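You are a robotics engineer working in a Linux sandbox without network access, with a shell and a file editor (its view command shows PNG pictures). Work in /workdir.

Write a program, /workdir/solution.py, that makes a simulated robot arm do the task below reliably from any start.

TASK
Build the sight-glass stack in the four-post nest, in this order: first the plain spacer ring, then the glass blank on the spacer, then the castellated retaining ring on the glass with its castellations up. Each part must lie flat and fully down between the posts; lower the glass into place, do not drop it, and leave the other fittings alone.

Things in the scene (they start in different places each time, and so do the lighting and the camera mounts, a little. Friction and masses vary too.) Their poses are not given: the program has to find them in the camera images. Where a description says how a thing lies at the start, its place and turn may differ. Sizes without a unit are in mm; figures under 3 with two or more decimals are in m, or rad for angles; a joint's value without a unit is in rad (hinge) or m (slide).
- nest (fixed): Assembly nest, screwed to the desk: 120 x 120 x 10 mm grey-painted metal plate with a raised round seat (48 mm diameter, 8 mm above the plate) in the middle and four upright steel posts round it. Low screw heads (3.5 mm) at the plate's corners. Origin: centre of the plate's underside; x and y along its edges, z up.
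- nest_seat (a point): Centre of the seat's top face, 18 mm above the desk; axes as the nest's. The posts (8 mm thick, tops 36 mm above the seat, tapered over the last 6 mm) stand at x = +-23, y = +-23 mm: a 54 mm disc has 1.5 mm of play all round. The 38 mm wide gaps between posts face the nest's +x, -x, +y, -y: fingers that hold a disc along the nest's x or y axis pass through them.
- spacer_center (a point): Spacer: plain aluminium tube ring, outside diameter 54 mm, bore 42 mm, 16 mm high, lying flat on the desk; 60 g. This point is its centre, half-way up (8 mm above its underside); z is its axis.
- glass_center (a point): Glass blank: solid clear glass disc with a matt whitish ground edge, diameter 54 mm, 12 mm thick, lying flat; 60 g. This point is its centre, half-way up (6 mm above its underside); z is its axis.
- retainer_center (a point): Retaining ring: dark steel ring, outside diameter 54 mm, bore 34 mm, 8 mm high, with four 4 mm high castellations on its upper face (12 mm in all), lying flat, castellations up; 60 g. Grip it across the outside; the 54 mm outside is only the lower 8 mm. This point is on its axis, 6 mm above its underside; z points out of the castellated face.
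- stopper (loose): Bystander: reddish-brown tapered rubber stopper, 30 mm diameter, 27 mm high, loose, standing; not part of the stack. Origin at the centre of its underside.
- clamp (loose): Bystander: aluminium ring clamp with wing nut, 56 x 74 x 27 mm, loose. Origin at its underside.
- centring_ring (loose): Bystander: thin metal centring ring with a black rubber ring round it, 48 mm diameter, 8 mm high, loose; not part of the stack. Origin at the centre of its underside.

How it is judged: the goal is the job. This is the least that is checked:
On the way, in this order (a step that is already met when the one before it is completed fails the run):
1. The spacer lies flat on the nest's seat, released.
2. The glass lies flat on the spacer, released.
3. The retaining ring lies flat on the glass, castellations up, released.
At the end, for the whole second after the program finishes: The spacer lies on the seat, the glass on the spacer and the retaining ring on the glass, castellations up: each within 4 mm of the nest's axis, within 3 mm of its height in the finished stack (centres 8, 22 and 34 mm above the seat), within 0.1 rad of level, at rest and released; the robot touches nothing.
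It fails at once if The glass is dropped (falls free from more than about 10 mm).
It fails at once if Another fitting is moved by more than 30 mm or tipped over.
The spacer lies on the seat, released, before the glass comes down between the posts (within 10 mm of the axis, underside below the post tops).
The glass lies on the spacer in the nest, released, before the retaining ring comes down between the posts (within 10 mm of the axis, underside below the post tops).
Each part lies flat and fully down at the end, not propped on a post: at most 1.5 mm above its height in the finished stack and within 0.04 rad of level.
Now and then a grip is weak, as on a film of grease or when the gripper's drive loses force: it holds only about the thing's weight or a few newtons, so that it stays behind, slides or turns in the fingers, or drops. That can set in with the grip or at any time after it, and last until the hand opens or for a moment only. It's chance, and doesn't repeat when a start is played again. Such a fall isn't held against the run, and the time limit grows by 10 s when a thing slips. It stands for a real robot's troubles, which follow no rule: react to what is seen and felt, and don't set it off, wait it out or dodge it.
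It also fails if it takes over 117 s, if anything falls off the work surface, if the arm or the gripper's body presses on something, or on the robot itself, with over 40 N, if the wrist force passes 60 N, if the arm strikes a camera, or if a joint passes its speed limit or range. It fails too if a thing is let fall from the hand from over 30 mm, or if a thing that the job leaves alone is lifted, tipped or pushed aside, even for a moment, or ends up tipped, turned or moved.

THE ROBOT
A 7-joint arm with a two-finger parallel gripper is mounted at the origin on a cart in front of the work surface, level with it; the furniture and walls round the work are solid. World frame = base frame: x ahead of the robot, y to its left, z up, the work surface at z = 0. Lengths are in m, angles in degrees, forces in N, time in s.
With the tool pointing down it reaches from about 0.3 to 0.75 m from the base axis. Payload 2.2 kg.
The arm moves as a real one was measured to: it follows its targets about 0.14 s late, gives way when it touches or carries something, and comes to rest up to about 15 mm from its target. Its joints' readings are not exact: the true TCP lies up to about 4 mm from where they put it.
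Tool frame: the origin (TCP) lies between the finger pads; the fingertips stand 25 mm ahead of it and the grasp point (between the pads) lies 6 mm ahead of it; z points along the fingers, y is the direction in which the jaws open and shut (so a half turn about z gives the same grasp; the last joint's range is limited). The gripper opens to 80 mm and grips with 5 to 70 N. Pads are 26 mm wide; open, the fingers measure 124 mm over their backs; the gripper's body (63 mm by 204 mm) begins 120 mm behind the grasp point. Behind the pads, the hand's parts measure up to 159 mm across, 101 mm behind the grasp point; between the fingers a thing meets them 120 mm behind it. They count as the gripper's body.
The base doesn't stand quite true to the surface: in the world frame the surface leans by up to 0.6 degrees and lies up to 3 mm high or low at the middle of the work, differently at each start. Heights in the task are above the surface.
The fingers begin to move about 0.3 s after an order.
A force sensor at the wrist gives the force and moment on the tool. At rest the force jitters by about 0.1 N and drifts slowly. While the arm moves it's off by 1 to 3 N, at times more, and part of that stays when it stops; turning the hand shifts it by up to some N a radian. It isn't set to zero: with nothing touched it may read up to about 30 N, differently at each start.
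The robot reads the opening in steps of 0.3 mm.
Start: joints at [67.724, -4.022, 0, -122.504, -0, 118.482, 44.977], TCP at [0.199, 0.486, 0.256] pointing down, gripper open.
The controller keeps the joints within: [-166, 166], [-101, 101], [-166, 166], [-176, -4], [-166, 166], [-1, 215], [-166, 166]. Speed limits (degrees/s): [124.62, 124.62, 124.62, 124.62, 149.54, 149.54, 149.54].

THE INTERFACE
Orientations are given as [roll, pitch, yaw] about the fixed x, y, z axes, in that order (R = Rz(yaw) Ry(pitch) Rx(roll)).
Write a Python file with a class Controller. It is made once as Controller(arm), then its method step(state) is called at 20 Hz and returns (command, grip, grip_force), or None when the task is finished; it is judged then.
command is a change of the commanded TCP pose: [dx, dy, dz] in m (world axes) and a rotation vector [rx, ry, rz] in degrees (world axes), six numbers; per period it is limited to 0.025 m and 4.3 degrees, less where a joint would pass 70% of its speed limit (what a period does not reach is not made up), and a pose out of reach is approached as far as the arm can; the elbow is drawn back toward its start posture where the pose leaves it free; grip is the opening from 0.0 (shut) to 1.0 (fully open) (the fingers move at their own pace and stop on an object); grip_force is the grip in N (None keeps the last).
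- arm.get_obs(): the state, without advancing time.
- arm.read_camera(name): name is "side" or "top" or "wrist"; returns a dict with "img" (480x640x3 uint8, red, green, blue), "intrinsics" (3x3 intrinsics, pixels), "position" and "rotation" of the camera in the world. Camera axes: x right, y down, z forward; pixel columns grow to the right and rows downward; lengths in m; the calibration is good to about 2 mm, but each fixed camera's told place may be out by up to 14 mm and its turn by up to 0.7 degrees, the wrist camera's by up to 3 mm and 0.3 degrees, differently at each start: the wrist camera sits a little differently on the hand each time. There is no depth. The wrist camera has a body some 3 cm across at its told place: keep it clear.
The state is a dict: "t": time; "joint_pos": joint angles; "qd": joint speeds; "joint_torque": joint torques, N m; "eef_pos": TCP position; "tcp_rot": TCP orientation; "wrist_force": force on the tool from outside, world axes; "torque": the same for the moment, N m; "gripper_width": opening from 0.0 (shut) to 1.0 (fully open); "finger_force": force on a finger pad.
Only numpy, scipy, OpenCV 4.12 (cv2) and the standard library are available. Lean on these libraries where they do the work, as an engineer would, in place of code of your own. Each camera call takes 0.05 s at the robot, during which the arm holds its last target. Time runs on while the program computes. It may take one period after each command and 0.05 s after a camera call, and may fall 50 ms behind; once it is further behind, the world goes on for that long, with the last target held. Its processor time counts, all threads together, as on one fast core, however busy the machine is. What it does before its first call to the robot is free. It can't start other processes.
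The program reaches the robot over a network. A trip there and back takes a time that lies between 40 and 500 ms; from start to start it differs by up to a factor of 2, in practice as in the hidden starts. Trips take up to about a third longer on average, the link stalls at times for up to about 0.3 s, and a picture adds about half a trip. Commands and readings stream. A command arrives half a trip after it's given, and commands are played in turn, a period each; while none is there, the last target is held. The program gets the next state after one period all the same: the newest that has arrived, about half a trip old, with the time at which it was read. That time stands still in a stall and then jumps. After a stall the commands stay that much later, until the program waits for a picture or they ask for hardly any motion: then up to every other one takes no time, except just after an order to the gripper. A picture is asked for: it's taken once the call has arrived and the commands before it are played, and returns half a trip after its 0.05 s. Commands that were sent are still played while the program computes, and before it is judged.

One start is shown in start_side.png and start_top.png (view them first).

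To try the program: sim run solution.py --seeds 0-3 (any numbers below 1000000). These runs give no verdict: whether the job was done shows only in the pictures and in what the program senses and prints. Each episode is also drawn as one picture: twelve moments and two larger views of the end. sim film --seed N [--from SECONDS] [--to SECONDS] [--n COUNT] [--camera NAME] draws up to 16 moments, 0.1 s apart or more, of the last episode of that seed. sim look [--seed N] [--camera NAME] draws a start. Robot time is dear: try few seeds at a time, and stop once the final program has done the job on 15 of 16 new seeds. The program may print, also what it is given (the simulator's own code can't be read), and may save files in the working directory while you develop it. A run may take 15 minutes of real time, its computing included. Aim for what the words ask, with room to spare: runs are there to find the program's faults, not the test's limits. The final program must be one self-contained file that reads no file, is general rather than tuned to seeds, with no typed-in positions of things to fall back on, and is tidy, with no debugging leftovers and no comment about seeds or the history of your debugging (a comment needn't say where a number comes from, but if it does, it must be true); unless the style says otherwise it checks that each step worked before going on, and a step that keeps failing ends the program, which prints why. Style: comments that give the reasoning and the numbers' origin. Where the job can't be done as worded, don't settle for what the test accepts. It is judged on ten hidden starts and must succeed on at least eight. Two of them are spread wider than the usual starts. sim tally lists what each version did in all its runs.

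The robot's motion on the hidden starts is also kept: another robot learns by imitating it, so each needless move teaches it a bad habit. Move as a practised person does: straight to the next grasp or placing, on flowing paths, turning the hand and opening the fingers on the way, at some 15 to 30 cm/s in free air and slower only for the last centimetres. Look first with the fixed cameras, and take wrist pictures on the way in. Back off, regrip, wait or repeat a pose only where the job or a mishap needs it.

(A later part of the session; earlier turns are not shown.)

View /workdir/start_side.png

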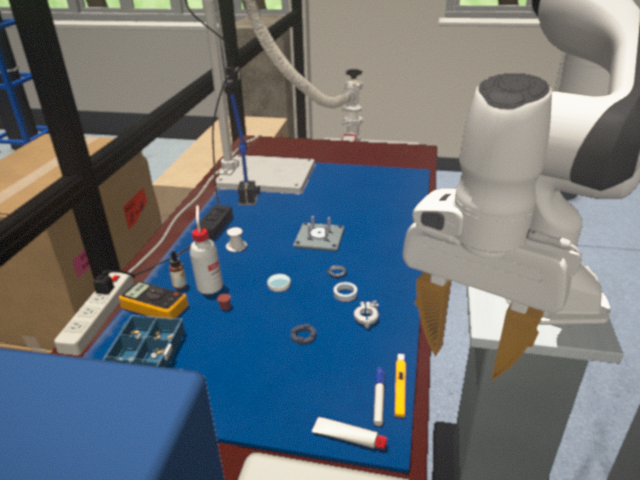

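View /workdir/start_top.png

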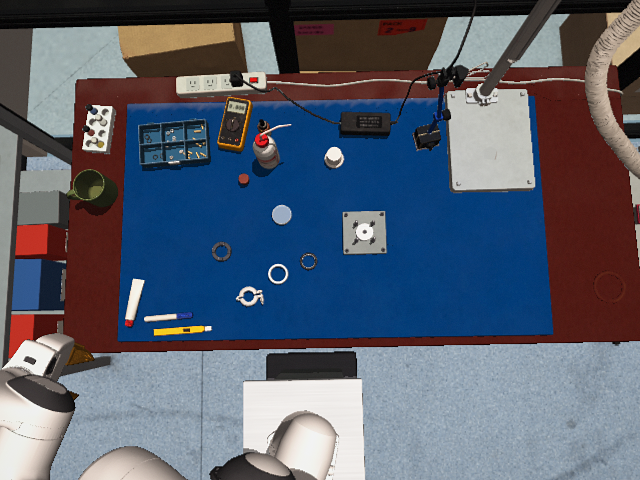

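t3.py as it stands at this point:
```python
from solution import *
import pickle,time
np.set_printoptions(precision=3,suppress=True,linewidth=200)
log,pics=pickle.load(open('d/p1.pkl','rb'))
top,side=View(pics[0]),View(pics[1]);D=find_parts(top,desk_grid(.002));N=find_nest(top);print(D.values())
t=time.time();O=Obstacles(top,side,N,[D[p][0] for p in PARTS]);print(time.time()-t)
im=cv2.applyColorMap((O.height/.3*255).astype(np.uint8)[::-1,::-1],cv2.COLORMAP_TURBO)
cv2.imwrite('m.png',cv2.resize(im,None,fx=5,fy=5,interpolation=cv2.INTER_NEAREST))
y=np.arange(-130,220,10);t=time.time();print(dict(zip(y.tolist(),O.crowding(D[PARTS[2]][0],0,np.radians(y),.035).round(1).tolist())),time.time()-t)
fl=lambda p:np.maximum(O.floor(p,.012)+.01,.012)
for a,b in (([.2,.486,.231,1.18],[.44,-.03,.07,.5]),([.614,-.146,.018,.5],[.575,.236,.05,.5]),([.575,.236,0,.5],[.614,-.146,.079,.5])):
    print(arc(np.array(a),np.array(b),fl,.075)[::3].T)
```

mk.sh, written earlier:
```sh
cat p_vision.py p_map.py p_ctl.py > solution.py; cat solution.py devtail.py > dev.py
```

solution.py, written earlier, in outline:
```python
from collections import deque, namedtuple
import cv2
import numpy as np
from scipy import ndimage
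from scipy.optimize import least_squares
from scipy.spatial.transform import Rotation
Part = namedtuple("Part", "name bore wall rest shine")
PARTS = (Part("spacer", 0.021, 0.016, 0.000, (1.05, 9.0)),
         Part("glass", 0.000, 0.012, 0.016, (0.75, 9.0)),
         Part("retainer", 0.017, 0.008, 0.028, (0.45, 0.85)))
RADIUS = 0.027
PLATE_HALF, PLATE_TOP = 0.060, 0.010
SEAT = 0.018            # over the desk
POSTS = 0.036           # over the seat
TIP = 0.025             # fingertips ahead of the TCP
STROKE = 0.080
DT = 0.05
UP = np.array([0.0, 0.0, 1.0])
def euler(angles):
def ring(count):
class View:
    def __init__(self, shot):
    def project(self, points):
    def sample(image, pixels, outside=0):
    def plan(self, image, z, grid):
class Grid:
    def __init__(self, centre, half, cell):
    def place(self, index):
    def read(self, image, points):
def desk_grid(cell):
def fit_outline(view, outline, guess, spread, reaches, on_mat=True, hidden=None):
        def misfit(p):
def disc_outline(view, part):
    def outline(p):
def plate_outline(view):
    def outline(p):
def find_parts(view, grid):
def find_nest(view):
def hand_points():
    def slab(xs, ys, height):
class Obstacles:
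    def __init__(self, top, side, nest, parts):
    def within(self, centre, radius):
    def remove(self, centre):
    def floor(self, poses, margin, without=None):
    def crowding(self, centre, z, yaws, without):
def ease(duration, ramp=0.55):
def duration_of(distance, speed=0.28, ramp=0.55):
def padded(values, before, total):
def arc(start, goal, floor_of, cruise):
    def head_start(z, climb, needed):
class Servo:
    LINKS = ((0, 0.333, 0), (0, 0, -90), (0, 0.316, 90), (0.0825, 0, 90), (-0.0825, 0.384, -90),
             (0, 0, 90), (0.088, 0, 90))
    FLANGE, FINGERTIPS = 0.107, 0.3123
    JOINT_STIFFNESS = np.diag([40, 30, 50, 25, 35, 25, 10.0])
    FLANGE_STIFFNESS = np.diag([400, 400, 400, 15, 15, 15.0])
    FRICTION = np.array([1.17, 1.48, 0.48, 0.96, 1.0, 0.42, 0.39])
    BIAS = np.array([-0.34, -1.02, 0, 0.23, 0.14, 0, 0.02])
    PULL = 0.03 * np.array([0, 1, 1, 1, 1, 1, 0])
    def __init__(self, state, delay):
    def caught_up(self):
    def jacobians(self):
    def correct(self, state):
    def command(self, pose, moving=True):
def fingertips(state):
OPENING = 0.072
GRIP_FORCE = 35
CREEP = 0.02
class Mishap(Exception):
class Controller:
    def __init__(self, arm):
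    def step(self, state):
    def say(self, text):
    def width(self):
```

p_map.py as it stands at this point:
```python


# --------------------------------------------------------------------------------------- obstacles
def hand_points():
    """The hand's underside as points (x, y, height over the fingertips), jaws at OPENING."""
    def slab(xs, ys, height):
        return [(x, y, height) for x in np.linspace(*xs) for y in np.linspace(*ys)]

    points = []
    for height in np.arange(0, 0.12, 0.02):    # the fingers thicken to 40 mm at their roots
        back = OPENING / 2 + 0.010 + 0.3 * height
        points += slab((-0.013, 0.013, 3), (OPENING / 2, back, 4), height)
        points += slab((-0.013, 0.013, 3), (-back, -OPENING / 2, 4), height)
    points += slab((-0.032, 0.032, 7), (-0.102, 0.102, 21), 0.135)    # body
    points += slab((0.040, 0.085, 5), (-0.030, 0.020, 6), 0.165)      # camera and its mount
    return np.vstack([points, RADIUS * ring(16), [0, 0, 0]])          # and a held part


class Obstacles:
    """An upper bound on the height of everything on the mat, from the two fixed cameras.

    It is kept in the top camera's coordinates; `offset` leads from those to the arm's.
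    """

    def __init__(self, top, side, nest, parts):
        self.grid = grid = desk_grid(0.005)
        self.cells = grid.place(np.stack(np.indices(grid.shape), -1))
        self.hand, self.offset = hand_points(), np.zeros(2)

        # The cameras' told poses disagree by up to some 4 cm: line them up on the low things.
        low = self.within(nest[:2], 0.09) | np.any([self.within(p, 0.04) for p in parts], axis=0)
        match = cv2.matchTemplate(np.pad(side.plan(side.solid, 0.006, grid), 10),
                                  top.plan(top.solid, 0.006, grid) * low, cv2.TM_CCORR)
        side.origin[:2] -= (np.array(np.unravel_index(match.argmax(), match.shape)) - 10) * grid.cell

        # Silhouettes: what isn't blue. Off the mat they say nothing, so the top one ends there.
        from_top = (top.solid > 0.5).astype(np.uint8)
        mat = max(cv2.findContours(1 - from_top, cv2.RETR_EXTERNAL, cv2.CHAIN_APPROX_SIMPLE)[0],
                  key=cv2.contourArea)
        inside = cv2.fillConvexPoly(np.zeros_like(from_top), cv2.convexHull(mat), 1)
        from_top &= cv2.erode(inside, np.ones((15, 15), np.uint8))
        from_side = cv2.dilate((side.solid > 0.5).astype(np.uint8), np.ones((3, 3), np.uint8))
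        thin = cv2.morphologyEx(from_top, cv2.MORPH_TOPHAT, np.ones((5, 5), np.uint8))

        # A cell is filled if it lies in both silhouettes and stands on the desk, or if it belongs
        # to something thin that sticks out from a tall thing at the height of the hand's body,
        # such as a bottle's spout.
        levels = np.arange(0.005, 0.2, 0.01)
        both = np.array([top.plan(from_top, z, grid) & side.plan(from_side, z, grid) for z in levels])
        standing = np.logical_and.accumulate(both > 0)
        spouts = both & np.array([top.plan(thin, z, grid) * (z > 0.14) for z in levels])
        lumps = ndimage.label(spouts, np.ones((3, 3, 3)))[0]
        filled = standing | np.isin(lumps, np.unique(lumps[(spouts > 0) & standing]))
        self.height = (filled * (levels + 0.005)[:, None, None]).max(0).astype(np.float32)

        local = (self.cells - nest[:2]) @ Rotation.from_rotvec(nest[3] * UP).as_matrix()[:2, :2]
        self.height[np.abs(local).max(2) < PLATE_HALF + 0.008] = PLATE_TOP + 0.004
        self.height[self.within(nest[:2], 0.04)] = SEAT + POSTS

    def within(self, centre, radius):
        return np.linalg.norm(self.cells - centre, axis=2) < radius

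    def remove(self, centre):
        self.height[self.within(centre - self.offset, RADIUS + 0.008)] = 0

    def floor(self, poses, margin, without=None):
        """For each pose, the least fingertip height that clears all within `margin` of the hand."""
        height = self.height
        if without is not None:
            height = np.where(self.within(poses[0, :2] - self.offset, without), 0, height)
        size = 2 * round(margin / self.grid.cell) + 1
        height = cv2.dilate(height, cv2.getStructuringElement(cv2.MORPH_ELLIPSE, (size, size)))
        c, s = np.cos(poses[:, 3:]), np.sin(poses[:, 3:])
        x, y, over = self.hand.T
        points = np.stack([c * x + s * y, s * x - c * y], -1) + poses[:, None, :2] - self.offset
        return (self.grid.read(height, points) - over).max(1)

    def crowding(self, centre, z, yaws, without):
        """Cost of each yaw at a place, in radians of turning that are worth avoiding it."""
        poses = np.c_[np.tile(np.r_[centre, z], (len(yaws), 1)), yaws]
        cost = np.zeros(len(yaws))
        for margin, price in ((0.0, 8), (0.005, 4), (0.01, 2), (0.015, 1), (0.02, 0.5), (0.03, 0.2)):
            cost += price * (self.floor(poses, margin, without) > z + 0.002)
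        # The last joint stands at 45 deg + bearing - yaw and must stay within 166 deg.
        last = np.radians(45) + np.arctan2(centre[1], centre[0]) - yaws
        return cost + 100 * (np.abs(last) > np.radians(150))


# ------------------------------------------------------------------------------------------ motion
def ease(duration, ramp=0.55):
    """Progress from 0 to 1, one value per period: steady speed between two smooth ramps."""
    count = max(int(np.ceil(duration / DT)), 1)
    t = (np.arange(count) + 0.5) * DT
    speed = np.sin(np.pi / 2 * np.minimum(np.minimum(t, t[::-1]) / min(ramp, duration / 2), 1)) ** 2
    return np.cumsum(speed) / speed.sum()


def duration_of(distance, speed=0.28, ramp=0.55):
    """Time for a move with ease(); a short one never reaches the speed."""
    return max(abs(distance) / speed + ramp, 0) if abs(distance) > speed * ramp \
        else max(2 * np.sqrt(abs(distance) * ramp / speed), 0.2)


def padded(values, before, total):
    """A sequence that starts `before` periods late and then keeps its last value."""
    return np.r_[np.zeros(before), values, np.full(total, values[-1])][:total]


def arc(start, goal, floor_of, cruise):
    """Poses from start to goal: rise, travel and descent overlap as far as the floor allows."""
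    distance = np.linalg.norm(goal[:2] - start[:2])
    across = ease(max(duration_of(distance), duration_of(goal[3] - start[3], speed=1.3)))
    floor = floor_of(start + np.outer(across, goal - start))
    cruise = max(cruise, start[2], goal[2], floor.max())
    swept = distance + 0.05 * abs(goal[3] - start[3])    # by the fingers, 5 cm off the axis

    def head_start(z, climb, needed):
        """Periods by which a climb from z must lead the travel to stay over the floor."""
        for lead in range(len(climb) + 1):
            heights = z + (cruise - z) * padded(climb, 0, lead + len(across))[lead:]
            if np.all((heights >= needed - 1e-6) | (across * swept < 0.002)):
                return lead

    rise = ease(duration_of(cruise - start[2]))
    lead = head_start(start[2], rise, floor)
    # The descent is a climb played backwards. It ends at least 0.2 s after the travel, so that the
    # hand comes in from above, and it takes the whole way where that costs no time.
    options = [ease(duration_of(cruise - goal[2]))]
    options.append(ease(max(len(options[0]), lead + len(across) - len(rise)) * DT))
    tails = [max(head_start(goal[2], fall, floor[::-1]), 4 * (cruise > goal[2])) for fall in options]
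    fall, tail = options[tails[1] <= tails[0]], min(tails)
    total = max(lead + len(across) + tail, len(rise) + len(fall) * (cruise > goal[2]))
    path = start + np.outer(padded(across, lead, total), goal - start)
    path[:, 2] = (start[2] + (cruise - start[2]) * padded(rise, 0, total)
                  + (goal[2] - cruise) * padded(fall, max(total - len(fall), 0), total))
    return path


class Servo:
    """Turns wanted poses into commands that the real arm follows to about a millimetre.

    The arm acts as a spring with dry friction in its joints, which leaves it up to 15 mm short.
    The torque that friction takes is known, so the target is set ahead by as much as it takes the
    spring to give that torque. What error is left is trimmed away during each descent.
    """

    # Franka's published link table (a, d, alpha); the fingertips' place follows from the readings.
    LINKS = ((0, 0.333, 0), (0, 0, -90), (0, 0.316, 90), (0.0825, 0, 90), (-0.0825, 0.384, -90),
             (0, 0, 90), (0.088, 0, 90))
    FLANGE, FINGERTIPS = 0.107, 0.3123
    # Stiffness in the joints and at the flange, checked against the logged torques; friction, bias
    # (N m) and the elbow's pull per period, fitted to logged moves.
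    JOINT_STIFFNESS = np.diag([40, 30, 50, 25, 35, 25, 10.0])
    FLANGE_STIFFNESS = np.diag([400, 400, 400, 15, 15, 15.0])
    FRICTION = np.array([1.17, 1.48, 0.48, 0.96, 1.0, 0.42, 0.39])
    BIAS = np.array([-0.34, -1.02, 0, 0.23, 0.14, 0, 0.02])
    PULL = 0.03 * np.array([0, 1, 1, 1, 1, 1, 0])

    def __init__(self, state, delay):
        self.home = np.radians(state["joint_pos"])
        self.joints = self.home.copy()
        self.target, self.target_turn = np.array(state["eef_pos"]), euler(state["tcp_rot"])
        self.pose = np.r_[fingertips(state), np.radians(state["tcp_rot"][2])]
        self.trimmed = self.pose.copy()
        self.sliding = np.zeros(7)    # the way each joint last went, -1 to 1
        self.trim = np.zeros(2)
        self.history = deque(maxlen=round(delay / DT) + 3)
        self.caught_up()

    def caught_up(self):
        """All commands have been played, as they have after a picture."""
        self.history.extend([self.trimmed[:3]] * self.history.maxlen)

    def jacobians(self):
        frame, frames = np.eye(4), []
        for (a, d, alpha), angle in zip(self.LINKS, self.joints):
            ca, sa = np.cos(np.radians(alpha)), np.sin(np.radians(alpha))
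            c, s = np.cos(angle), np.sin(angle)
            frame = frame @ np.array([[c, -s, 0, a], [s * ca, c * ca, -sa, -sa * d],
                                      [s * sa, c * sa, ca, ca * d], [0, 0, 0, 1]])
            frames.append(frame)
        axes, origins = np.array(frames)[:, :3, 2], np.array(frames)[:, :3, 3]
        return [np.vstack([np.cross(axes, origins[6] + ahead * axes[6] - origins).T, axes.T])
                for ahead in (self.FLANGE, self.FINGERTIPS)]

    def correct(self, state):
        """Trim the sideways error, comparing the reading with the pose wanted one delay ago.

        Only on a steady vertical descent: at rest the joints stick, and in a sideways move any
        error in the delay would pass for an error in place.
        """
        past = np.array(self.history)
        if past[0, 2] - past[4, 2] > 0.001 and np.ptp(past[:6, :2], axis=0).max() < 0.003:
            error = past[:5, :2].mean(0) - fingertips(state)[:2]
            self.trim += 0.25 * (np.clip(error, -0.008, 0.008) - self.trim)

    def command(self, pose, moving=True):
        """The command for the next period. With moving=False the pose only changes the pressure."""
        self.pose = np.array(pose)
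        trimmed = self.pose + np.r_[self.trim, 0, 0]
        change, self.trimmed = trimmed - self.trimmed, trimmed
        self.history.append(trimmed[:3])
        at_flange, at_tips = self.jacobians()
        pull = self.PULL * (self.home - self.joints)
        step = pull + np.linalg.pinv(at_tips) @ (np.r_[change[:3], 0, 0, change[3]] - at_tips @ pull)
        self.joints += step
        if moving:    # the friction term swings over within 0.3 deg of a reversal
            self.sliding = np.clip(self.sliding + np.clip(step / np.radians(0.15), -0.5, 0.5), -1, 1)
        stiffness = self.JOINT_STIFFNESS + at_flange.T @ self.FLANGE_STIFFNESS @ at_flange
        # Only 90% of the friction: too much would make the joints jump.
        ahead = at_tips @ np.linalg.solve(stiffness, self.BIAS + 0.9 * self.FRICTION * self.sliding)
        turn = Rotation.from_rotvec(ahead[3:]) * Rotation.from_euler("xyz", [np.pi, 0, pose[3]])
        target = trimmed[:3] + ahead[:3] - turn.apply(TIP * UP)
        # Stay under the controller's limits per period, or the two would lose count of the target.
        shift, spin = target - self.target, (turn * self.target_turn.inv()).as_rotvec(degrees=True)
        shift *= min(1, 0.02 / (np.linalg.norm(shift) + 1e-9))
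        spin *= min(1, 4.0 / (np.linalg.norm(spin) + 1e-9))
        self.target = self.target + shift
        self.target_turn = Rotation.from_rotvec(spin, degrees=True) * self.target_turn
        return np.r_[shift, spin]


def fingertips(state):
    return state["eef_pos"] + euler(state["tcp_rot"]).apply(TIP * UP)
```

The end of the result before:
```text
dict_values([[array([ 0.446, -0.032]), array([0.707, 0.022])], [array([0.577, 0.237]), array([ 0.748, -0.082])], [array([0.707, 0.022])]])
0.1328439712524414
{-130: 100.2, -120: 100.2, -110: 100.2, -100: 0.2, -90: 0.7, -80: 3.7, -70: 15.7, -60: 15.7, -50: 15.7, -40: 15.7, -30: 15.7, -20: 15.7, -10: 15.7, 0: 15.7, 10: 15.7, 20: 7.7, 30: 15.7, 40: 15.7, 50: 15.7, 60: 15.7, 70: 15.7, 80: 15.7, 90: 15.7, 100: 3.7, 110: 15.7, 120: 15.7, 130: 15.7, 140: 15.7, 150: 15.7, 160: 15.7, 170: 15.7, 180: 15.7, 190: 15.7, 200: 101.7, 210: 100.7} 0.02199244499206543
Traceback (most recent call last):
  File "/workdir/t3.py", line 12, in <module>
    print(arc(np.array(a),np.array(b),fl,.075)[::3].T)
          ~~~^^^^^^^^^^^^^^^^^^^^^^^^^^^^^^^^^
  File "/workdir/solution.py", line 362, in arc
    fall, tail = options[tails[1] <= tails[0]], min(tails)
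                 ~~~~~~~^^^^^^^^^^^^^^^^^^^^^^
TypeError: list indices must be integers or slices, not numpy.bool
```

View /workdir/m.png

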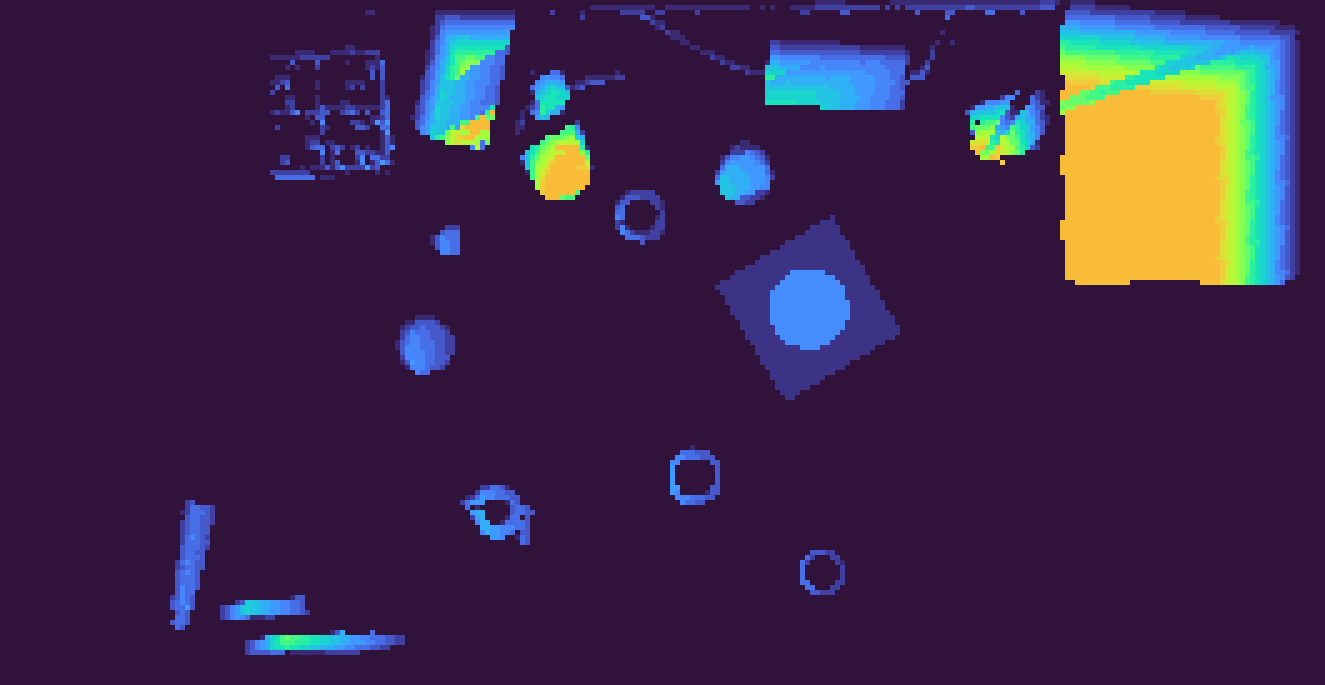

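```bash
cd /workdir; python3 - <<'E'
s=open('p_map.py').read()
s=s.replace("filled = standing | np.isin(lumps, np.unique(lumps[(spouts > 0) & standing]))","rooted = (spouts > 0) & ndimage.maximum_filter(standing, (1, 9, 9))\n        filled = standing | np.isin(lumps, np.unique(lumps[rooted]))")
s=s.replace("options[tails[1] <= tails[0]]","options[int(tails[1] <= tails[0])]").replace("np.radians(150))","np.radians(158))")
open('p_map.py','w').write(s)
E
sh mk.sh; python3 t3.py; sim run dev.py --seeds 3
```

View /workdir/m.png

```text
dict_values([[array([ 0.446, -0.032]), array([0.707, 0.022])], [array([0.577, 0.237]), array([ 0.748, -0.082])], [array([0.707, 0.022])]])
0.15507221221923828
{-130: 100.7, -120: 103.7, -110: 15.7, -100: 15.7, -90: 15.7, -80: 15.7, -70: 15.7, -60: 15.7, -50: 15.7, -40: 15.7, -30: 15.7, -20: 15.7, -10: 15.7, 0: 15.7, 10: 15.7, 20: 15.7, 30: 15.7, 40: 15.7, 50: 15.7, 60: 15.7, 70: 15.7, 80: 15.7, 90: 15.7, 100: 15.7, 110: 15.7, 120: 15.7, 130: 15.7, 140: 15.7, 150: 15.7, 160: 15.7, 170: 15.7, 180: 15.7, 190: 15.7, 200: 1.7, 210: 100.7} 0.021995067596435547
[[ 0.2    0.202  0.211  0.226  0.244  0.261  0.279  0.297  0.314  0.332  0.349  0.367  0.384  0.402  0.419  0.433  0.439  0.44   0.44 ]
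 [ 0.486  0.481  0.462  0.429  0.392  0.354  0.316  0.278  0.241  0.203  0.165  0.127  0.09   0.052  0.015 -0.014 -0.028 -0.03  -0.03 ]
 [ 0.231  0.231  0.231  0.23   0.226  0.216  0.203  0.191  0.178  0.165  0.153  0.14   0.127  0.114  0.102  0.089  0.078  0.072  0.07 ]
 [ 1.18   1.173  1.148  1.105  1.056  1.006  0.956  0.906  0.857  0.807  0.757  0.707  0.658  0.608  0.559  0.521  0.503  0.5    0.5  ]]
[[ 0.614  0.614  0.614  0.614  0.612  0.609  0.605  0.601  0.597  0.592  0.588  0.584  0.58   0.577  0.575  0.575  0.575]
 [-0.146 -0.146 -0.146 -0.144 -0.129 -0.098 -0.057 -0.016  0.025  0.065  0.106  0.147  0.188  0.219  0.234  0.236  0.236]
 [ 0.018  0.026  0.046  0.067  0.075  0.075  0.075  0.075  0.075  0.075  0.075  0.075  0.075  0.075  0.073  0.06   0.05 ]
 [ 0.5    0.5    0.5    0.5    0.5    0.5    0.5    0.5    0.5    0.5    0.5    0.5    0.5    0.5    0.5    0.5    0.5  ]]
[[ 0.575  0.575  0.575  0.575  0.576  0.578  0.581  0.585  0.59   0.594  0.598  0.602  0.606  0.61   0.613  0.614]
 [ 0.236  0.236  0.236  0.236  0.231  0.21   0.175  0.134  0.093  0.052  0.011 -0.03  -0.071 -0.11  -0.136 -0.145]
 [ 0.     0.007  0.03   0.058  0.076  0.079  0.079  0.079  0.079  0.079  0.079  0.079  0.079  0.079  0.079  0.079]
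 [ 0.5    0.5    0.5    0.5    0.5    0.5    0.5    0.5    0.5    0.5    0.5    0.5    0.5    0.5    0.5    0.5  ]]
seed 3: ran (11.37 s, 0.07 s of it while the program computed)
  peaks (forces smoothed over 0.04 s; joint_speed as a share of its limit): {'wrist_N': 8.43, 'joint_speed': 0.33}
  printed:
      1.4 s  yaws 95 95 cost 0.9
      4.5 s  spacer seen [ 1.5 11.2  4.5] share 1.00 track [-0.3 -3.6 -3.8]
      6.6 s  contact -0.4 push 3.8 err [1.6 0. ]
      8.2 s  held [-0.6 -0.3 -0.7] share 1.00 desk 2.1 w 50.0 f 35.2
      8.2 s  lost
    saved /workdir/d/r_34474_218360.pkl
seed 3 drawn, picture: /workdir/pics/film_3_3.png
1 run
```

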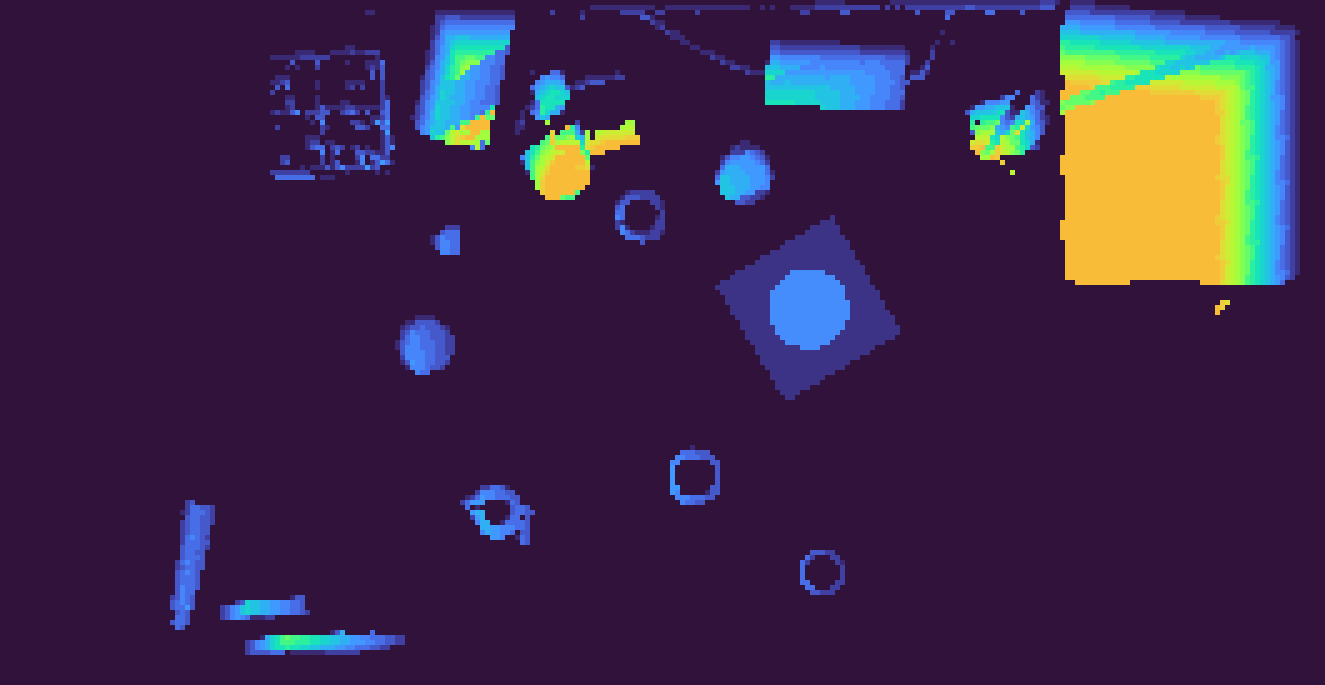

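```bash
cd /workdir; cat > show.py <<'E'
import pickle,sys,numpy as np,cv2,glob,os
from solution import *
np.set_printoptions(precision=1,suppress=True,linewidth=200)
f=sys.argv[1] if sys.argv[1]!='-' else max(glob.glob('d/r_*'),key=os.path.getmtime)
log,pics=pickle.load(open(f,'rb'))
w=[cv2.putText(p['img'][:,:,::-1].copy(),'%d t=%.1f'%(i+3,p['st']['t']),(5,25),0,.8,(0,0,255),2) for i,p in enumerate(pics[3:])]
sc=.75 if len(w)>6 else 1;n=4 if len(w)>6 else 3
while len(w)%n: w.append(w[0]*0)
cv2.imwrite('m.png',cv2.resize(np.vstack([np.hstack(w[i:i+n]) for i in range(0,len(w),n)]),None,fx=sc,fy=sc,interpolation=cv2.INTER_AREA))
if len(sys.argv)>2:
  for st,pose,trim,r in log[::int(sys.argv[4]) if len(sys.argv)>4 else 1]:
    if float(sys.argv[2])<=st['t']<=float(sys.argv[3]): print('%.2f'%st['t'],pose[:3]*1e3,(fingertips(st)-np.r_[pose[:2],0])*1e3,trim*1e3,(st['tcp_rot'][:2]-[180,0]+180)%360-180,st['wrist_force']-log[0][0]['wrist_force'],'w%.1f f%.1f g%.2f'%(st['gripper_width']*80,st['finger_force'],r[1]))
E
python3 show.py - 4.3 9
```

View /workdir/m.png

```text
4.60 [592.7 324.7  67.8] [-0.7 -2.5 66.1] [0. 0.] [0.  0.1] [-0.8  0.   0.1] w71.9 f0.0 g0.90
4.67 [593.  326.6  65.5] [-0.8 -4.3 66.2] [0. 0.] [-0.   0.1] [-1.1  0.2  0.1] w71.9 f0.0 g0.90
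4.72 [593.4 329.3  62.5] [-1.2 -7.  66.2] [0. 0.] [-0.   0.1] [-0.9  0.4 -0.3] w71.9 f0.0 g0.90
4.78 [593.7 332.   58.8] [-1.5 -9.7 66.2] [0. 0.] [-0.   0.1] [-1.   0.3 -0.3] w71.9 f0.0 g0.90
4.84 [594.  333.9  54.3] [ -1.8 -11.6  66.2] [0. 0.] [-0.   0.1] [-0.9  0.4 -0.2] w71.9 f0.0 g0.90
4.89 [594.1 334.8  49. ] [ -1.9 -12.5  66.2] [0. 0.] [-0.   0.1] [-0.7  0.5 -0.2] w71.9 f0.0 g0.90
4.92 [594.1 334.9  43. ] [ -1.9 -12.6  66.2] [0. 0.] [-0.   0.1] [-0.9  0.5 -0.3] w71.9 f0.0 g0.90
4.97 [594.1 334.9  37. ] [ -1.9 -12.6  66.2] [0. 0.] [-0.   0.1] [-0.9  0.4 -0. ] w71.9 f0.0 g0.90
5.03 [594.1 334.9  31.6] [ -1.9 -12.6  66.2] [0. 0.] [-0.   0.1] [-1.   0.3 -0.2] w71.9 f0.0 g0.90
5.08 [594.1 334.9  27. ] [ -1.9 -12.6  66.2] [0. 0.] [-0.   0.1] [-1.   0.1 -0.2] w71.9 f0.0 g0.90
5.13 [594.1 334.9  23. ] [ -1.9 -12.6  66.2] [0.1 0.4] [-0.   0.1] [-0.7  0.  -0.2] w71.9 f0.0 g0.90
5.18 [594.1 334.9  19.7] [ -2.  -12.4  66.2] [0.1 0.4] [-0.   0.1] [-1.  -0.1 -0.2] w71.9 f0.0 g0.90
5.22 [594.1 334.9  16.9] [ -2.  -11.8  66.1] [0.1 0.4] [-0.  0.] [-1.  -0.8  0.1] w71.9 f0.0 g0.90
5.28 [594.1 334.9  14.5] [ -2.  -10.7  65.7] [0.1 0.4] [-0.  0.] [-0.6 -0.1 -0.2] w71.9 f0.0 g0.90
5.33 [594.1 334.9  12.4] [-2.  -8.9 64.5] [0.1 0.4] [-0. -0.] [-0.3 -0.5  0.6] w71.9 f0.0 g0.90
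5.35 [594.1 334.9  10.7] [-1.9 -7.9 63.6] [0.1 0.4] [-0. -0.] [-0.   0.2  0.6] w71.9 f0.0 g0.90
5.40 [594.1 334.9   9.2] [-1.9 -5.7 61. ] [0.1 0.4] [-0.1 -0.1] [-0.5  0.6  1.1] w71.9 f0.0 g0.90
5.45 [594.1 334.9   8. ] [-1.9 -3.7 57.2] [0.5 1. ] [-0.1 -0.1] [-0.1  0.5  1.3] w71.9 f0.0 g0.90
5.51 [594.1 334.9   6.9] [-2.1 -2.  51.2] [0.9 1.2] [-0.1 -0.1] [-1.1  0.3 -0.6] w71.9 f0.0 g0.90
5.56 [594.1 334.9   5.9] [-2.2 -1.2 45.2] [1.2 1.2] [-0.1 -0.1] [ 0.3  0.2 -0.5] w71.9 f0.0 g0.90
5.61 [594.1 334.9   4.9] [-2.3 -0.9 38.8] [1.5 1.2] [-0.1 -0.1] [-0.3  0.3  0.3] w71.9 f0.0 g0.90
5.63 [594.1 334.9   3.9] [-2.4 -0.9 35.6] [1.7 1.1] [-0.1 -0. ] [-0.6  0.5  0.1] w71.9 f0.0 g0.90
5.68 [594.1 334.9   2.9] [-2.4 -1.1 29.3] [1.7 1.1] [-0.1  0. ] [-1.2  0.7  0.3] w71.9 f0.0 g0.90
5.73 [594.1 334.9   1.9] [-2.4 -1.5 23.7] [1.7 1.1] [-0.   0.1] [-1.3  0.5  0.5] w71.9 f0.0 g0.90
5.84 [594.1 334.9   0.9] [-2.5 -2.3 14.2] [1.7 1.1] [0.  0.1] [-1.4 -0.2 -0.7] w71.9 f0.0 g0.90
5.89 [594.1 334.9  -0.1] [-2.4 -2.5 11.2] [1.7 1.1] [0.  0.1] [-1.4  1.1 -0.6] w71.9 f0.0 g0.90
5.94 [594.1 334.9  -1.1] [-2.3 -2.5  9. ] [1.7 1.1] [0.1 0.1] [-0.6  0.9 -0.6] w71.9 f0.0 g0.90
5.99 [594.1 334.9  -2.1] [-2.  -2.4  7.5] [1.7 1.1] [0.1 0.1] [-1.3  0.4 -0.5] w71.9 f0.0 g0.90
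6.04 [594.1 334.9  -3.1] [-1.6 -2.1  6.6] [1.7 1.1] [0.1 0.1] [-1.2 -0.1  0. ] w71.9 f0.0 g0.90
6.08 [594.1 334.9  -4.1] [-1.2 -1.6  6.1] [1.7 1.1] [0.  0.1] [-0.9  0.2 -0.7] w71.9 f0.0 g0.90
6.13 [594.1 334.9  -5.1] [-0.5 -1.1  5.6] [1.7 1.1] [0.  0.1] [-0.7  0.2 -0.1] w71.9 f0.0 g0.90
6.18 [594.1 334.9  -6.1] [ 0.  -0.7  5.1] [1.7 1.1] [0.  0.1] [-0.5  0.1  0.1] w71.9 f0.0 g0.90
6.21 [594.1 334.9  -7.1] [ 0.3 -0.5  4.9] [1.7 1.1] [-0.   0.1] [-0.9 -0.   0.3] w71.9 f0.0 g0.90
6.26 [594.1 334.9  -8.1] [ 0.7 -0.3  4.2] [1.7 1.1] [-0.  0.] [-0.7  1.   0.1] w71.9 f0.0 g0.90
6.31 [594.1 334.9  -9.1] [ 1.  -0.2  3.4] [1.7 1.1] [-0.  0.] [-1.   0.6  0.1] w71.9 f0.0 g0.90
6.37 [594.1 334.9 -10.1] [ 1.3 -0.2  2.4] [1.7 1.1] [-0.  0.] [-1.4  0.6  1. ] w71.9 f0.9 g0.90
6.42 [594.1 334.9 -11.1] [ 1.5 -0.1  2. ] [1.7 1.1] [-0.  0.] [-2.7 -0.4  4.1] w71.9 f2.6 g0.90
6.49 [594.1 334.9 -12.1] [1.7 0.1 2.1] [1.7 1.1] [-0.1  0. ] [-2.5 -0.6  3.5] w71.9 f1.7 g0.90
6.54 [594.1 334.9   2.1] [1.6 0.1 2.1] [1.7 1.1] [-0.1  0. ] [-2.6 -0.4  3.8] w71.9 f1.9 g0.90
6.59 [594.1 334.9   2.1] [1.6 0.  2. ] [1.7 1.1] [-0.  0.] [-2.2 -0.3  4.3] w71.9 f2.1 g0.00
6.62 [594.1 334.9   2.1] [1.6 0.  2. ] [1.7 1.1] [-0.  0.] [-2.4 -0.2  4.3] w71.9 f2.2 g0.00
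6.67 [594.1 334.9   2.1] [1.6 0.  1.9] [1.7 1.1] [-0.  0.] [-2.5 -0.4  4.8] w71.9 f2.4 g0.00
6.72 [594.1 334.9   2.1] [1.6 0.  1.9] [1.7 1.1] [-0.  0.] [-2.5 -0.3  5. ] w71.9 f2.6 g0.00
6.78 [594.1 334.9   2.1] [1.6 0.1 1.8] [1.7 1.1] [-0.  0.] [-2.7 -0.6  5.8] w71.9 f2.9 g0.00
6.83 [594.1 334.9   2.1] [1.6 0.1 1.8] [1.7 1.1] [-0.  0.] [-3.3 -0.6  6.4] w71.9 f3.2 g0.00
6.88 [594.1 334.9   2.1] [1.7 0.1 1.7] [1.7 1.1] [-0.1  0. ] [-3.3 -0.8  6.7] w71.9 f3.4 g0.00
6.93 [594.1 334.9   2.1] [1.7 0.1 1.6] [1.7 1.1] [-0.1  0. ] [-3.3 -0.8  7.5] w71.9 f3.7 g0.00
6.98 [594.1 334.9   2.1] [1.7 0.1 1.6] [1.7 1.1] [-0.1  0. ] [-3.6 -0.7  7.8] w71.9 f3.9 g0.00
7.04 [594.1 334.9   2.1] [1.9 0.2 1.7] [1.7 1.1] [-0.1  0. ] [-4.5 -1.7  6.9] w71.9 f3.7 g0.00
7.09 [594.1 334.9   2.1] [2.3 0.4 2.1] [1.7 1.1] [-0.1 -0. ] [-2.4 -0.7  3.6] w71.9 f1.7 g0.00
7.14 [594.1 334.9   2.1] [2.6 0.5 2.3] [1.7 1.1] [-0.2 -0. ] [-1.7 -0.1  1.2] w71.9 f0.8 g0.00
7.19 [594.1 334.9   2.1] [2.6 0.5 2.3] [1.7 1.1] [-0.2 -0. ] [-2.  -0.3  1.4] w71.9 f0.8 g0.00
7.24 [594.1 334.9   2.1] [2.6 0.5 2.3] [1.7 1.1] [-0.2 -0. ] [-1.6 -0.2  1.6] w71.9 f0.9 g0.00
7.29 [594.1 334.9   2.1] [2.6 0.5 2.3] [1.7 1.1] [-0.2 -0. ] [-2.  -0.4  1.6] w71.9 f1.0 g0.00
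7.32 [594.1 334.9   2.1] [2.6 0.5 2.3] [1.7 1.1] [-0.2 -0. ] [-1.9 -0.1  1.7] w71.9 f1.0 g0.00
7.32 [594.1 334.9   2.1] [2.6 0.5 2.3] [1.7 1.1] [-0.2 -0. ] [-1.9 -0.1  1.7] w71.9 f1.0 g0.00
7.42 [594.1 334.9   2.1] [3.2 0.5 2.5] [1.7 1.1] [-0.2 -0. ] [-0.8  0.4 -0.1] w66.6 f0.1 g0.00
7.48 [594.1 334.9   2.1] [3.1 0.4 2.4] [1.7 1.1] [-0.2 -0. ] [-0.8  0.2  0. ] w60.5 f0.2 g0.00
7.53 [594.1 334.9   2.2] [3.1 0.4 2.4] [1.6 1. ] [-0.2 -0. ] [0.  0.4 0.1] w55.5 f0.2 g0.00
8.22 [594.1 334.9   2.2] [3.3 0.4 2.4] [1.6 1. ] [-0.2 -0. ] [-1.3 -0.1  1.5] w50.0 f35.2 g0.00
8.27 [594.1 334.9   2.2] [3.3 0.4 2.4] [1.6 1. ] [-0.2 -0. ] [-1.2 -0.2  1.5] w50.0 f35.2 g0.00
8.35 [594.1 334.9   2.2] [3.3 0.4 2.4] [1.6 1. ] [-0.2 -0. ] [-1.2 -0.2  1.4] w50.0 f35.2 g0.00
8.40 [594.1 334.9   2.2] [3.3 0.4 2.4] [1.6 1. ] [-0.2 -0. ] [-1.3 -0.2  1.6] w50.0 f35.2 g0.00
8.43 [594.1 334.9   2.2] [3.3 0.4 2.4] [1.6 1. ] [-0.2 -0. ] [-1.3 -0.2  1.6] w50.0 f35.2 g0.00
8.43 [594.1 334.9   2.2] [3.3 0.4 2.4] [1.6 1. ] [-0.2 -0. ] [-1.3 -0.2  1.6] w50.0 f35.2 g0.00
8.46 [594.1 334.9   2.2] [3.3 0.4 2.4] [1.6 1. ] [-0.2 -0. ] [-1.5 -0.2  1.7] w50.0 f35.2 g0.00
8.51 [594.1 334.9   2.2] [3.3 0.4 2.4] [1.6 1. ] [-0.2 -0. ] [-1.3 -0.5  1.5] w50.0 f35.2 g0.00
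8.56 [594.1 334.9   2.2] [3.3 0.4 2.4] [1.6 1. ] [-0.2 -0. ] [-1.2 -0.1  1.4] w50.0 f35.2 g0.00
8.69 [594.1 334.9   2.2] [3.3 0.4 2.4] [1.6 1. ] [-0.2 -0. ] [-1.4 -0.1  1.7] w50.0 f35.2 g0.00
8.72 [594.1 334.9   2.2] [3.3 0.4 2.4] [1.6 1. ] [-0.2 -0. ] [-1.6 -0.   1.7] w50.0 f35.2 g0.00
8.77 [594.1 334.9   2.2] [3.3 0.4 2.4] [1.6 1. ] [-0.2 -0. ] [-1.3 -0.2  1.9] w50.0 f35.2 g0.00
8.82 [594.1 334.9   2.2] [3.2 0.4 2.3] [1.6 1. ] [-0.2 -0. ] [-1.2 -0.2  1.9] w50.0 f35.2 g0.00
8.91 [594.1 334.9   2.2] [3.2 0.4 2.3] [1.6 1. ] [-0.2 -0. ] [-1.6 -0.2  2.6] w50.0 f35.2 g0.00
8.96 [594.1 334.9   2.2] [3.2 0.4 2.3] [1.6 1. ] [-0.2 -0. ] [-1.6 -0.2  2.8] w50.0 f35.2 g0.00
```

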